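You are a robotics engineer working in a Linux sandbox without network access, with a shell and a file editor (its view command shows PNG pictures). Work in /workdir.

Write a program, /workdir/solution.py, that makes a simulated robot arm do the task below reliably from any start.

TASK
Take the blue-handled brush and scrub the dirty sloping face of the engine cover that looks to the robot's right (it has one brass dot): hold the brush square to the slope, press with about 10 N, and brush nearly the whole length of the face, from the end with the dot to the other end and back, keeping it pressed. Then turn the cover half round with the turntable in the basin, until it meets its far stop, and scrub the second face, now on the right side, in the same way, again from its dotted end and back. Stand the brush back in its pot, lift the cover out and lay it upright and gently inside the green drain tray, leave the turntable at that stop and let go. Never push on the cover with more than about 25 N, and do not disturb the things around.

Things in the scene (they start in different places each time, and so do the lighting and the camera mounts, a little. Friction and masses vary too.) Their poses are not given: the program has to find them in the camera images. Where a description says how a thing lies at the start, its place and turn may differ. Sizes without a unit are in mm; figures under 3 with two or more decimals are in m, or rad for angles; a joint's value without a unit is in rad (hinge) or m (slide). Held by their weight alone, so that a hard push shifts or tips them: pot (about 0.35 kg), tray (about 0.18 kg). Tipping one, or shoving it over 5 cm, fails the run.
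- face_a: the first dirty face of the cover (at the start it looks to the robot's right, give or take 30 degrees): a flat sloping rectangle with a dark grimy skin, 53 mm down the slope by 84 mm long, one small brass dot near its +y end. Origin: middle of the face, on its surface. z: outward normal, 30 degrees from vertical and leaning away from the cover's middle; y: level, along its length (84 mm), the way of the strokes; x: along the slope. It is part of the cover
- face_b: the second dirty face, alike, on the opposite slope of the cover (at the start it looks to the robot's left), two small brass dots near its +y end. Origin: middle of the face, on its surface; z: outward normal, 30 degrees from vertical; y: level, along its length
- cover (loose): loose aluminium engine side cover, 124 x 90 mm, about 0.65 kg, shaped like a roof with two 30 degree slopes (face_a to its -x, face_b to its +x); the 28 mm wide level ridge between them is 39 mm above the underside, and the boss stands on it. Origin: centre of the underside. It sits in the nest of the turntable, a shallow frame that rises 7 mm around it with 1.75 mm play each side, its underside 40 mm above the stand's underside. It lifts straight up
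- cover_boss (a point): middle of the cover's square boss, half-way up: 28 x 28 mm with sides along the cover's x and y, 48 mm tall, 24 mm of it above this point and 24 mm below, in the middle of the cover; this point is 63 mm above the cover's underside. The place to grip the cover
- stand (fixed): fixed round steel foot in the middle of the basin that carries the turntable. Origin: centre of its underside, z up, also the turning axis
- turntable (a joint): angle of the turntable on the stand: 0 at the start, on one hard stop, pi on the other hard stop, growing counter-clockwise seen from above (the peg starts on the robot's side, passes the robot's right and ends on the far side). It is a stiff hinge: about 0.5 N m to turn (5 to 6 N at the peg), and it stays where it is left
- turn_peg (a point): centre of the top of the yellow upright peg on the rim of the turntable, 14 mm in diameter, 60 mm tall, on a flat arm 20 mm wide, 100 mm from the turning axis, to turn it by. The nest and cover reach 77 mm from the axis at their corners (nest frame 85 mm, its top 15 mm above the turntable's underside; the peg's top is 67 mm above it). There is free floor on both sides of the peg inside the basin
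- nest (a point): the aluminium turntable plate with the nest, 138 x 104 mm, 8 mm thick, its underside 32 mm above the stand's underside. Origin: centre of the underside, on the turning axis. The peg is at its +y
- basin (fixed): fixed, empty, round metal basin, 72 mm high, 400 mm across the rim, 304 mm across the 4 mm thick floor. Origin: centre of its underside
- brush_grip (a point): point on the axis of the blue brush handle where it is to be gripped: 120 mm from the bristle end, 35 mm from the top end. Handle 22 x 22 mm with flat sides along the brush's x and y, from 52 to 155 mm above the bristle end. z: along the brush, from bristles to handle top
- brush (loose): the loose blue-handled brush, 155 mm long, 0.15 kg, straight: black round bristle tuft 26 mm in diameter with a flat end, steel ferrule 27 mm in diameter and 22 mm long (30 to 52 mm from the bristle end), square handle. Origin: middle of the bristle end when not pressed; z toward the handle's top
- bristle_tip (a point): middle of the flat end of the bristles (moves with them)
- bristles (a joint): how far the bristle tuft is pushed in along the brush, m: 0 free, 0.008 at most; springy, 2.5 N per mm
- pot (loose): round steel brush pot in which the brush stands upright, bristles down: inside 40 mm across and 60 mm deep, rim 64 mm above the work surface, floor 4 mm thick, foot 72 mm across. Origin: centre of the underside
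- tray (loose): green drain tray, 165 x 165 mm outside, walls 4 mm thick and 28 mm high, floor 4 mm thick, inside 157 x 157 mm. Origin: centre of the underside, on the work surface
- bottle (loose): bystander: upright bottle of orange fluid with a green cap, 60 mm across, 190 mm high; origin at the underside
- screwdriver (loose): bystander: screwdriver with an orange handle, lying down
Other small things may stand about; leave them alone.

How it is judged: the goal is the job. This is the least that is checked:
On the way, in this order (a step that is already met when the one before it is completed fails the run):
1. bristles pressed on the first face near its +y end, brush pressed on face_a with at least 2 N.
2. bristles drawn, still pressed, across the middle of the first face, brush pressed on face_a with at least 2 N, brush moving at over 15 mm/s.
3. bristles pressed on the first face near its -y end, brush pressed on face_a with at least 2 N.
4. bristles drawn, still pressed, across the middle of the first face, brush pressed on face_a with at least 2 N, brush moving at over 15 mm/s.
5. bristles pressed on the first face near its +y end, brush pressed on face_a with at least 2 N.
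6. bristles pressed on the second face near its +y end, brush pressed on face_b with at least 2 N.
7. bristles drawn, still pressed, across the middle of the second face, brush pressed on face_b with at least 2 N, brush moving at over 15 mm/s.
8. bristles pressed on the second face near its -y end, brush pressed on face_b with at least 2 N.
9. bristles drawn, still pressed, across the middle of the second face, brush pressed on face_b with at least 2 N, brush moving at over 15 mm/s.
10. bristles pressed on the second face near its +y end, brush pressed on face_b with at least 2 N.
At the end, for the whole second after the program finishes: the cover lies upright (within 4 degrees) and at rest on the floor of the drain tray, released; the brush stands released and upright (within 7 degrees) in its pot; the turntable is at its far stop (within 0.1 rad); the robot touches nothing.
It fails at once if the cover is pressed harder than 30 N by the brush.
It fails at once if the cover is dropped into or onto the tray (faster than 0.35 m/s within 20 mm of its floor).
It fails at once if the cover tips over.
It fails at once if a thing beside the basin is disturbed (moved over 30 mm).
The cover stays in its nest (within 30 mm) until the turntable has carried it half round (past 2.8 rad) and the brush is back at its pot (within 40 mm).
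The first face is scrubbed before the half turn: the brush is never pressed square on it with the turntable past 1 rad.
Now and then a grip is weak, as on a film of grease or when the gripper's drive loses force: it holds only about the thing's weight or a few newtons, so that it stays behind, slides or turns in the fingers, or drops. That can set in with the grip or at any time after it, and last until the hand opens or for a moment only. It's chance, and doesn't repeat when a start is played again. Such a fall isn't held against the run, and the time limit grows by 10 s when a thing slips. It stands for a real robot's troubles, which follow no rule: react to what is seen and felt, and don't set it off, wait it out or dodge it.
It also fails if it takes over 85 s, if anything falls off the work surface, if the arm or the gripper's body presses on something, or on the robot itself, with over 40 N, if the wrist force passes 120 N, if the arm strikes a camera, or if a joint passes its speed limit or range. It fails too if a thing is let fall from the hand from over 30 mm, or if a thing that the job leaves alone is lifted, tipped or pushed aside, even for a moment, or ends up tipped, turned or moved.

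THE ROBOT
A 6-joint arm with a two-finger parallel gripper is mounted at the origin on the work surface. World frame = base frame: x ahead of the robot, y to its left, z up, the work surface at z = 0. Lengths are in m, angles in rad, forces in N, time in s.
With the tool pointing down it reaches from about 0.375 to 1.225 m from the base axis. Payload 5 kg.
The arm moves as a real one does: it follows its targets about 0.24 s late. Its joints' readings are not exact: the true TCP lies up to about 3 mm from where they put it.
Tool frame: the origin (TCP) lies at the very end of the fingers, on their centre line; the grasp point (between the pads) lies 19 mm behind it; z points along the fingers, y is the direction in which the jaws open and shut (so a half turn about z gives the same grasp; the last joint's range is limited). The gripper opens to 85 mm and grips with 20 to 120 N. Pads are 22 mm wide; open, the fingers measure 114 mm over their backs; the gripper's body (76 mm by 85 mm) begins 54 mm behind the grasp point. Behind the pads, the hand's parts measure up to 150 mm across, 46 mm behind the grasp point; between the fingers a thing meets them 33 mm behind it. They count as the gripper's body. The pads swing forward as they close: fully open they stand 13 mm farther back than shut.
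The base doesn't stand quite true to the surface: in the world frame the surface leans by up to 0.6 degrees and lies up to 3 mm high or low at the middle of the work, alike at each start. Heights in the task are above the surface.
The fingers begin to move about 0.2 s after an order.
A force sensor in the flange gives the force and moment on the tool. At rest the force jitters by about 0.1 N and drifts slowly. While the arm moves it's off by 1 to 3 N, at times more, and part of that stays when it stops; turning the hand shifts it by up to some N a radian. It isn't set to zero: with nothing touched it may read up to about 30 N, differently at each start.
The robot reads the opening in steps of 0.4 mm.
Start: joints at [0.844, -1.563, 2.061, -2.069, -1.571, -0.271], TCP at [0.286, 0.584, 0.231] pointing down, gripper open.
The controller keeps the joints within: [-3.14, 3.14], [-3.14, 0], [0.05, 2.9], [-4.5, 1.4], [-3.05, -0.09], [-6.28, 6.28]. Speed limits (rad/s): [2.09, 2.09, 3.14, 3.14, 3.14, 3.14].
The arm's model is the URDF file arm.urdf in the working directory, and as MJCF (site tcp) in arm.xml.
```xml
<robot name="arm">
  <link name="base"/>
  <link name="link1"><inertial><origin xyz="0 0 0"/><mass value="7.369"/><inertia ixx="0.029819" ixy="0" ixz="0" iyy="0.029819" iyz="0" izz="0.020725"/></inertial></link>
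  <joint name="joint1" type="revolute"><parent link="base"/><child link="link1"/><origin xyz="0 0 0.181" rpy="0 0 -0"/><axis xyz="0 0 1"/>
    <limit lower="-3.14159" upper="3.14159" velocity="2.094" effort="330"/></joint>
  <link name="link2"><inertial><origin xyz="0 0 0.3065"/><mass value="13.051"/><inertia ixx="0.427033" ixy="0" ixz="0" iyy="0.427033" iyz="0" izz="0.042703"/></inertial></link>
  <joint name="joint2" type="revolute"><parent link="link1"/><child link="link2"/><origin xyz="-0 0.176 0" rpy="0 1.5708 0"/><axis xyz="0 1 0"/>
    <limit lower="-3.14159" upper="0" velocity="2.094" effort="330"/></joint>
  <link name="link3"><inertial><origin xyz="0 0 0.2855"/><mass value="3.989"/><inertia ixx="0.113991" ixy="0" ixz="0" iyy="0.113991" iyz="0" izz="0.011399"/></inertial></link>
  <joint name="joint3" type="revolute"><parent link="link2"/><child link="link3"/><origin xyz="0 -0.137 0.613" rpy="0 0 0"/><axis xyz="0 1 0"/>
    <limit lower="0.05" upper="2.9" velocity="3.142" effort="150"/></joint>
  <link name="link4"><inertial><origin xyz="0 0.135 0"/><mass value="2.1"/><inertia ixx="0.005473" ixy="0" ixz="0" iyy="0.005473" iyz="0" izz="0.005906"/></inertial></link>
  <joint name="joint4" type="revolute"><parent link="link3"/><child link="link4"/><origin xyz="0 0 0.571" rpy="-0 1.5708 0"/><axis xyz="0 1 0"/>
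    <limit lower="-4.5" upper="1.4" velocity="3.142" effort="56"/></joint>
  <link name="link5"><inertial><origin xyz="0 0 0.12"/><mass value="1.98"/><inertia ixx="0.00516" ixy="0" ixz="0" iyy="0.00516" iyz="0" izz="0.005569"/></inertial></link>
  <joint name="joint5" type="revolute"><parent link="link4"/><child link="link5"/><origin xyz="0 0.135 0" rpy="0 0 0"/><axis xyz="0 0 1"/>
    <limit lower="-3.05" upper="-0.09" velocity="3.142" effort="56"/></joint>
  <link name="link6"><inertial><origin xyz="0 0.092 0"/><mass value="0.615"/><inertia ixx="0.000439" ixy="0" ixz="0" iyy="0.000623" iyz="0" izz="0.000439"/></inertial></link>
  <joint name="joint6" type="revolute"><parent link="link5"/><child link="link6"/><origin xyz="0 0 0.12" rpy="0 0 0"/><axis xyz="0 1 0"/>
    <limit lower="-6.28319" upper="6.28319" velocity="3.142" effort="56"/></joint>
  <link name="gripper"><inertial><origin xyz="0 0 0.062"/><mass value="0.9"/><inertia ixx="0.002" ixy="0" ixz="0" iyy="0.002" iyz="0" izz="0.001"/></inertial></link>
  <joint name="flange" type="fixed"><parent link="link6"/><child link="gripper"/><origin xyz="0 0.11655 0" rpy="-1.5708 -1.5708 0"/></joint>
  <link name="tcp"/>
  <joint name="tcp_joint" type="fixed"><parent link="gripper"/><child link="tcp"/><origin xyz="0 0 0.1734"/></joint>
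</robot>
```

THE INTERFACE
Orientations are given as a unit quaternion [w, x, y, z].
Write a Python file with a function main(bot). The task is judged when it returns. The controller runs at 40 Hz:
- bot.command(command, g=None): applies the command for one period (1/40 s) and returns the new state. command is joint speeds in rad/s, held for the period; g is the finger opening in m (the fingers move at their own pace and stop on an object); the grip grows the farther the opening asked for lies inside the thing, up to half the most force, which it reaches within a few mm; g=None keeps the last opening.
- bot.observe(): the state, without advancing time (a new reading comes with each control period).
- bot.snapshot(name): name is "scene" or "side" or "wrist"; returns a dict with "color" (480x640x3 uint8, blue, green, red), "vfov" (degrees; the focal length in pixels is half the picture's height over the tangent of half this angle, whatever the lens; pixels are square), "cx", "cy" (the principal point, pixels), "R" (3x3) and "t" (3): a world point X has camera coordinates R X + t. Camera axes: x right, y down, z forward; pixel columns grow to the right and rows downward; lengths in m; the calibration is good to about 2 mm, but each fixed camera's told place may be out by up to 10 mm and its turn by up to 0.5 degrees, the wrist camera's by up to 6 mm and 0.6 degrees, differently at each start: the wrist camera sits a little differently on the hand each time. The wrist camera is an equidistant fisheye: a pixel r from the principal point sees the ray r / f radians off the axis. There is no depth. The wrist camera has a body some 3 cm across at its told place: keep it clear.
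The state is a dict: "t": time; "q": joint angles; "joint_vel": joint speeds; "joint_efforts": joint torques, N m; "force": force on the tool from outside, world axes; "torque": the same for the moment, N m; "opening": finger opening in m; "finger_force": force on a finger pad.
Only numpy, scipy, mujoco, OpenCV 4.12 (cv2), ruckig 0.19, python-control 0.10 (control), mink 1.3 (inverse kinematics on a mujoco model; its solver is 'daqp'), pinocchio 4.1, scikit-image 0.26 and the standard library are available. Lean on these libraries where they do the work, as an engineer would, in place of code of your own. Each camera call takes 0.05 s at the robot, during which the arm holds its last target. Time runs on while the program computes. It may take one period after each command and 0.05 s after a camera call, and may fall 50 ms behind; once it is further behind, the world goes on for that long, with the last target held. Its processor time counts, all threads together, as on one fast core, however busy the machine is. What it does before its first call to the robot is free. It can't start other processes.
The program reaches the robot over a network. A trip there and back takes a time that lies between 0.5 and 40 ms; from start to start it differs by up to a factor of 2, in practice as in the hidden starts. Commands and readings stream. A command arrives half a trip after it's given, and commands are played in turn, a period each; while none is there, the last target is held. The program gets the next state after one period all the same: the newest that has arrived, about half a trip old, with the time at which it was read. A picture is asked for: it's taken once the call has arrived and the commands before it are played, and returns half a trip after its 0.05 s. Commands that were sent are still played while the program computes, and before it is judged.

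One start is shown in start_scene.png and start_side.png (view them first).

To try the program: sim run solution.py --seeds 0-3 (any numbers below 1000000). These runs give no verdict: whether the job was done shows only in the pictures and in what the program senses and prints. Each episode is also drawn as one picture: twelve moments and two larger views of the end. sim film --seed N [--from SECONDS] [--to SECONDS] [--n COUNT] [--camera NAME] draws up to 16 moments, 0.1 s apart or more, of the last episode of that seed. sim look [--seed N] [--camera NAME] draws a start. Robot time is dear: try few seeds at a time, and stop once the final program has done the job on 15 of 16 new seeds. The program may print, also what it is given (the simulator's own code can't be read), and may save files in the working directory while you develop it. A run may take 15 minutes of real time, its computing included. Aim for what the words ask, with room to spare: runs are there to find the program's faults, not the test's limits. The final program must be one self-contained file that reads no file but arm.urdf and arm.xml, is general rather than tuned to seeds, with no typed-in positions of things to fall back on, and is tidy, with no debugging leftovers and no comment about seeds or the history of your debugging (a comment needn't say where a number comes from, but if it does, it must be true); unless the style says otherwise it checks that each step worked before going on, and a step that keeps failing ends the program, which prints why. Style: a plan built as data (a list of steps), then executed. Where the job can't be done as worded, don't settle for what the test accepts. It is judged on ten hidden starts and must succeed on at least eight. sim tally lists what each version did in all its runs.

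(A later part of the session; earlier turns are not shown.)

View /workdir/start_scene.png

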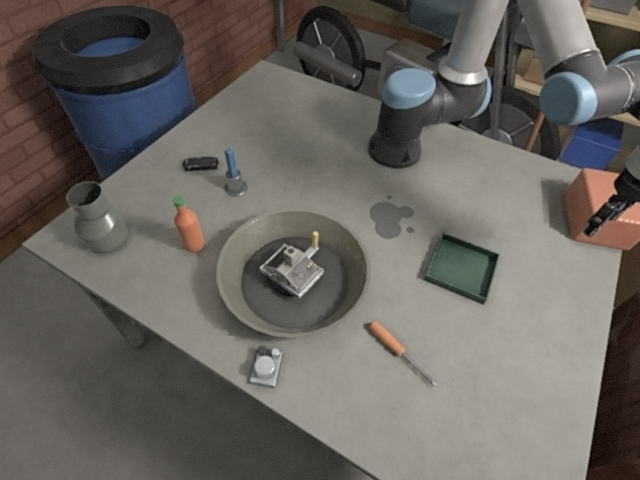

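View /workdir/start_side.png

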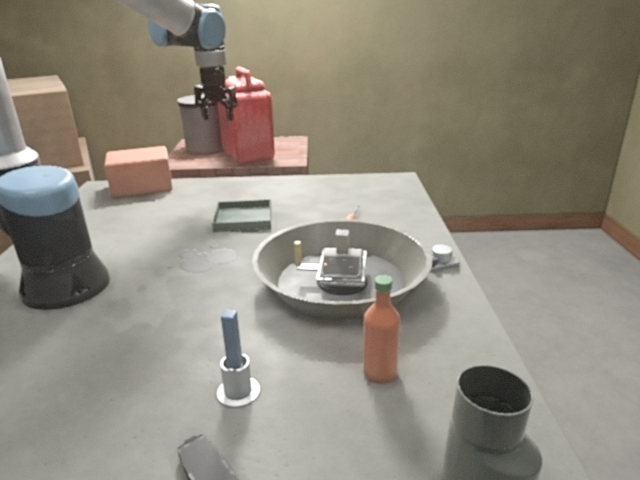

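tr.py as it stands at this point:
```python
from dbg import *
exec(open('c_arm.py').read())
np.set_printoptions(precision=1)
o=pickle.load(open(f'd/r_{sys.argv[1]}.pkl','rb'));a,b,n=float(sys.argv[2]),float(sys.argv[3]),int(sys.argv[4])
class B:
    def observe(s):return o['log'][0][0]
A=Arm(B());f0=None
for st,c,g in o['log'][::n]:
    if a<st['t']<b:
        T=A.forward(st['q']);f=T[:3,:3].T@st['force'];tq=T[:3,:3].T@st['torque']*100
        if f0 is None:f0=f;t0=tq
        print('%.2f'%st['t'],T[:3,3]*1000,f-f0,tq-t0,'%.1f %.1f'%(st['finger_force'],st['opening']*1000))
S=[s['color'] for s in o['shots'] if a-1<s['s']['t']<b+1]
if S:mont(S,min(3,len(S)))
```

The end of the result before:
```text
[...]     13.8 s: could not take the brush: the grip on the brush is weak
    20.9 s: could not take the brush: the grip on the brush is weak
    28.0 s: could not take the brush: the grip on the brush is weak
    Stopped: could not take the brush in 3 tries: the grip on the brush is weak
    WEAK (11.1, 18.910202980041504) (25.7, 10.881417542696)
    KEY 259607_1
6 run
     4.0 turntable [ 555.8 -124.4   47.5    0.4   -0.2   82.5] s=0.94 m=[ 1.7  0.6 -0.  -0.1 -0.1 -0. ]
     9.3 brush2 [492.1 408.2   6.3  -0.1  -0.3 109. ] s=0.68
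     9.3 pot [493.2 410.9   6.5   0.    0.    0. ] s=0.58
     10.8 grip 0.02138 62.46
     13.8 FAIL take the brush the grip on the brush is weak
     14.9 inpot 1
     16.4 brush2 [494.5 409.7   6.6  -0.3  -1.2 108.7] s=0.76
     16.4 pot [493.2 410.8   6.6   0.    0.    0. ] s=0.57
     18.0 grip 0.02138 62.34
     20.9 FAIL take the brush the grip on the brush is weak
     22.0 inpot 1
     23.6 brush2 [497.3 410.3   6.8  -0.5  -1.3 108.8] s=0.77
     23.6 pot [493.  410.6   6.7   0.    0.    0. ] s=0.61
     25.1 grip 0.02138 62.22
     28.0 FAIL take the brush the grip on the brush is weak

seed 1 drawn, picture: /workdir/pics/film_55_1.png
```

```bash
cd /workdir; python3 tr.py 259607_1 10.6 13.2 3|cut -c1-90; echo; python3 tr.py 259607_1 17.8 19 2|cut -c1-90; echo; python3 tr.py 259607_1 24.9 26 2|cut -c1-90; cat d/r_288707_1.txt | head -14; sim tally | tail -12
```

```text
10.68 [491.7 407.8 107.3] [0. 0. 0.] [0. 0. 0.] 0.0 30.4
10.75 [491.7 407.8 107.3] [-0.9 -0.  -0.8] [ -4.9 -17.2   0.6] 62.4 21.4
10.82 [491.7 407.9 107.4] [-0.1 -0.3 -0.7] [ 8.7 -6.3  1.3] 62.5 21.4
10.90 [491.7 407.9 107.3] [-0.1 -0.3 -0.8] [ 8.5 -6.9  1.4] 62.5 21.4
10.97 [491.7 407.8 107.4] [-0.1  0.1 -0.1] [-12.6  -0.4   0.1] 62.4 21.4
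11.05 [491.5 407.8 109. ] [ 0.3 -0.6  2.5] [1.6 1.9 1.2] 20.6 21.8
11.12 [491.4 407.7 113.4] [-0.  -0.2  1.6] [3.2 0.8 0.2] 18.1 21.8
11.20 [491.6 407.8 118.3] [-0.5  1.   1.1] [0.3 1.6 1.3] 18.0 21.8
11.28 [491.7 407.8 120.9] [-0.1 -0.2  1.1] [-0.7  1.5 -0.4] 17.9 21.8
11.35 [491.7 407.8 121.7] [0.1 0.2 1.8] [1.5 1.8 0.4] 17.9 21.8
11.43 [491.6 407.8 122. ] [ 0.1 -0.2  1.7] [-0.8  2.9  1. ] 17.9 21.8
11.57 [491.5 407.7 122.1] [-0.2  0.   1.8] [0.6 1.9 0.2] 17.9 21.8
11.64 [491.5 407.8 122.1] [-0.   0.1  1.5] [-0.   1.7  0.4] 17.9 21.8
11.72 [491.6 407.8 121.5] [0.1 0.5 1.4] [-0.  -0.   0.6] 17.9 21.8
11.79 [491.6 407.7 120.5] [-0.1  0.2  1.4] [-1.7  1.6  1.6] 17.9 21.8
11.87 [491.6 407.8 119.5] [-0.1  0.5  1.8] [1.2 1.1 1. ] 17.9 21.8
11.94 [491.6 407.7 118.4] [-0.2 -0.2  1.5] [-0.2  0.9  0.5] 17.9 21.8
12.02 [491.5 407.8 117.3] [ 0.3 -0.2  1.4] [ 0.7  2.2 -0.4] 17.9 21.8
12.09 [491.5 407.7 116.1] [ 0.  -0.1  1.5] [1.2 0.7 1.6] 17.9 21.8
12.17 [491.5 407.8 115. ] [0.2 0.2 1.6] [0.7 3.  0.7] 17.9 21.8
12.24 [491.6 407.7 113.9] [-0.2 -0.1  1.8] [0.5 1.8 0.1] 17.9 21.8
12.32 [491.6 407.8 112.8] [-0.2  0.2  1.6] [0.2 0.9 1.5] 17.9 21.8
12.39 [491.5 407.8 111.6] [ 0.  -0.2  1.2] [ 0.3 -1.4  1.2] 17.9 21.8
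12.47 [491.5 407.8 110.5] [0.1 0.3 1.3] [-0.2 -0.   0.4] 17.9 21.8
12.54 [491.5 407.8 109.4] [-0.4  0.   1. ] [-1.6  0.1  0.1] 17.9 21.8
12.62 [491.5 407.7 108.3] [-0.9  0.3  1.2] [0.4 0.7 1.6] 17.9 21.8
12.69 [491.6 407.8 107.2] [ 0.2 -0.7 -0.4] [16.1  3.9  0.1] 18.1 21.8
12.77 [491.6 407.8 107. ] [-0.2 -0.5 -0.9] [18.6  3.4  1.5] 17.9 21.8
12.84 [491.6 407.8 107.5] [ 0.2 -0.4  0.2] [14.6 -0.3  1.9] 17.9 21.8
12.92 [491.6 407.8 107.6] [-0.1 -0.1  0.4] [ 7.7 -0.1  0.4] 17.8 21.8
12.99 [491.7 407.8 107.7] [0.1 0.2 0.4] [1.5 1.1 0.9] 0.0 28.9
13.07 [491.7 407.8 107.6] [-0.3  0.   0.3] [0.3 1.1 0.5] 0.0 40.1
13.14 [491.7 407.8 107.7] [0.1 0.2 0.4] [ 0.3  2.  -0.2] 0.0 51.4

17.84 [492.9 408.4 107.6] [0. 0. 0.] [0. 0. 0.] 0.4 22.9
17.89 [493.  408.4 107.6] [ 0.1 -0.3 -0.6] [22.5  3.4  0.6] 62.3 21.4
17.94 [493.  408.4 107.6] [ 0.1 -0.6 -0.4] [22.9  3.4 -0.2] 62.3 21.4
17.99 [493.  408.4 107.6] [ 0.4 -0.6 -0.5] [21.8  3.3  0.2] 62.3 21.4
18.04 [492.9 408.4 107.5] [ 0.4 -1.3  0.4] [29.   8.8  2. ] 62.7 21.4
18.09 [493.  408.4 107.6] [0.3 0.1 0.4] [-0.7  7.9  0.9] 62.6 21.4
18.14 [492.9 408.3 108.4] [-0.3  0.1  2.2] [9.2 5.3 1.1] 29.8 21.8
18.19 [492.7 408.2 110.4] [-0.2 -0.3  2.3] [13.3  5.6  0.5] 26.3 21.8
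18.24 [492.6 408.2 113.6] [-0.  -1.1  2.7] [14.3  5.7  0.8] 25.8 21.8
18.29 [492.7 408.2 117. ] [-0.1 -0.1  1.4] [14.2  6.4  0.4] 25.8 21.8
18.34 [492.8 408.3 119.7] [-0.3 -1.1  1.4] [12.6  5.6  2.3] 25.7 21.8
18.39 [492.8 408.3 121.1] [-0.1 -0.2  1.3] [13.4  5.2  1.1] 25.7 21.8
18.44 [492.8 408.3 121.7] [-0.  -0.3  1.7] [14.5  5.3  1. ] 25.7 21.8
18.49 [492.7 408.2 122.1] [ 0.2 -0.3  1.9] [14.   5.4  0.6] 25.7 21.8
18.54 [492.7 408.2 122.2] [ 0.3 -0.4  2. ] [13.   4.8  0.7] 25.7 21.8
18.59 [492.6 408.2 122.3] [ 0.1 -0.2  1.7] [13.1  5.6  0.3] 25.7 21.8
18.71 [492.6 408.2 122.4] [ 0.1 -0.1  1.7] [12.7  6.5  0. ] 25.7 21.8
18.76 [492.6 408.2 122.3] [ 0.2 -0.1  1.8] [13.6  5.7  0.1] 25.7 21.8
18.81 [492.7 408.2 122. ] [ 0.1 -0.3  1.5] [13.2  4.8  2.3] 25.7 21.8
18.86 [492.7 408.2 121.4] [ 0.  -0.6  1.8] [15.1  6.5  1.3] 25.7 21.8
18.91 [492.7 408.2 120.8] [ 0.1 -0.4  1.8] [12.9  6.2  0.8] 25.7 21.8
18.96 [492.7 408.2 120.1] [ 0.4 -0.6  2. ] [12.5  5.8  1.3] 25.7 21.8

24.91 [495.6 409.1 107.8] [0. 0. 0.] [0. 0. 0.] 0.0 30.4
24.96 [495.5 409.1 107.8] [0.  1.5 0.1] [-53.6   2.3   0.4] 1.4 22.9
25.01 [495.5 409.1 107.8] [ 0.2 -0.5 -1.1] [12.7 -1.6  0.4] 62.2 21.4
25.06 [495.5 409.1 107.8] [-0.  -0.3 -0.9] [10.3 -0.9 -0.6] 62.2 21.4
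25.11 [495.6 409.1 107.8] [-0.1 -0.4 -1.1] [11.2 -1.9 -0.3] 62.2 21.4
25.16 [495.5 409.1 107.8] [ 0.  -0.3 -0.9] [11.8 -2.   0.3] 62.2 21.4
25.21 [495.5 409.2 107.9] [ 0.1  0.4 -0.6] [-6.7  0.2 -0.6] 62.1 21.4
25.26 [495.5 409.1 108.7] [0.1 0.  1.8] [-3.6  1.6 -1. ] 62.1 21.4
25.31 [495.2 409.  110.6] [-0.1 -0.   1.6] [ 3.7 -0.2 -1.6] 62.0 21.4
25.36 [495.2 408.9 113.8] [ 0.5 -0.4  1.4] [ 2.2  1.7 -2. ] 62.0 21.4
25.41 [495.2 409.  117.3] [ 0.2 -0.   1.2] [ 2.4  1.  -1.4] 62.0 21.4
25.46 [495.4 409.  120. ] [0.1 0.1 0.4] [ 1.   1.5 -0.4] 62.0 21.4
25.51 [495.4 409.  121.4] [-0.3  0.1  1.4] [ 1.   0.6 -1. ] 62.0 21.4
25.56 [495.3 409.  122. ] [-0.2  0.7  3.4] [-64.6   3.3  -1.5] 62.1 21.4
25.61 [495.3 409.  122.3] [ 0.1 -0.1  2. ] [ 3.5  1.7 -1.3] 62.3 21.4
25.66 [495.3 409.  122.5] [0.1 0.  1.7] [ 1.   2.6 -2.1] 16.5 21.8
25.71 [495.2 408.9 122.6] [0.  0.  1.8] [ 2.6  1.6 -2.1] 10.9 21.8
25.82 [495.2 408.9 122.6] [-0.   0.2  2. ] [ 2.1  1.9 -0.8] 65.3 21.4
25.88 [495.2 408.9 122.6] [-0.  -0.1  1.7] [ 1.   0.9 -1.3] 65.3 21.4
25.93 [495.2 408.9 122.2] [-0.1 -0.   1.9] [ 1.   1.1 -1.4] 65.3 21.4
25.98 [495.2 409.  121.6] [-0.1 -0.1  1.4] [ 3.6  0.5 -1.5] 65.3 21.4
0.0 bottle [ 0.75 -0.3   0.  ]
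0.0 DONE survey the scene
3.6 turntable [540.5  34.4  46.8   0.4  -0.4  93.1] s=0.91 m=[ 0.1  0.3 -0.3 -0.  -0.2 -0. ]
3.6 DONE find the turntable
5.5 tray [369.3 443.    0.    0.   -0.   -6.9] s=0.79
5.5 DONE find the tray
7.5 brush1 [ 473.8 -298.5    4.1   -0.    -0.    31.7] s=0.78
8.5 brush2 [ 474.6 -298.     1.4   -0.2   -0.3  120.2] s=0.71
8.5 pot [ 470.6 -297.2    1.4    0.     0.     0. ] s=0.69
10.0 grip 0.02138 62.3
10.6 end 1 0
11.0 INJECT ['find the tray', 5.45, 0.0219, 99]
11.4 FAIL take the brush the grip on the brush is weak
Traceback (most recent call last):
version 1, p0.py: 1 runs, on seeds 0; peak wrist force 0 N, highest fall 0 mm, largest shift of a thing to be left alone 0 mm
version 2, p1.py: 3 runs, on seeds 0-2; peak wrist force 2 N, highest fall 0 mm, largest shift of a thing to be left alone 0 mm
version 3, p0.py: 16 runs, on seeds 0-15; peak wrist force 0 N, highest fall 0 mm, largest shift of a thing to be left alone 0 mm
version 4, dev.py: 1 runs, on seeds 1; peak wrist force 116 N, highest fall 0 mm, largest shift of a thing to be left alone 0 mm
version 5, dev.py: 8 runs, on seeds 2-9; peak wrist force 38 N, highest fall 0 mm, largest shift of a thing to be left alone 0 mm
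version 6, dev.py: 4 runs, on seeds 10-13; peak wrist force 18 N, highest fall 59 mm, largest shift of a thing to be left alone 0 mm
version 7, dev.py: 4 runs, on seeds 0,11,14-15; peak wrist force 18 N, highest fall 23 mm, largest shift of a thing to be left alone 0 mm
version 8, dev.py: 12 runs, on seeds 100-111; peak wrist force 19 N, highest fall 0 mm, largest shift of a thing to be left alone 0 mm
version 9, dev.py: 6 runs, on seeds 1-6; peak wrist force 18 N, highest fall 43 mm, largest shift of a thing to be left alone 0 mm
The program as it stands hasn't run.
```

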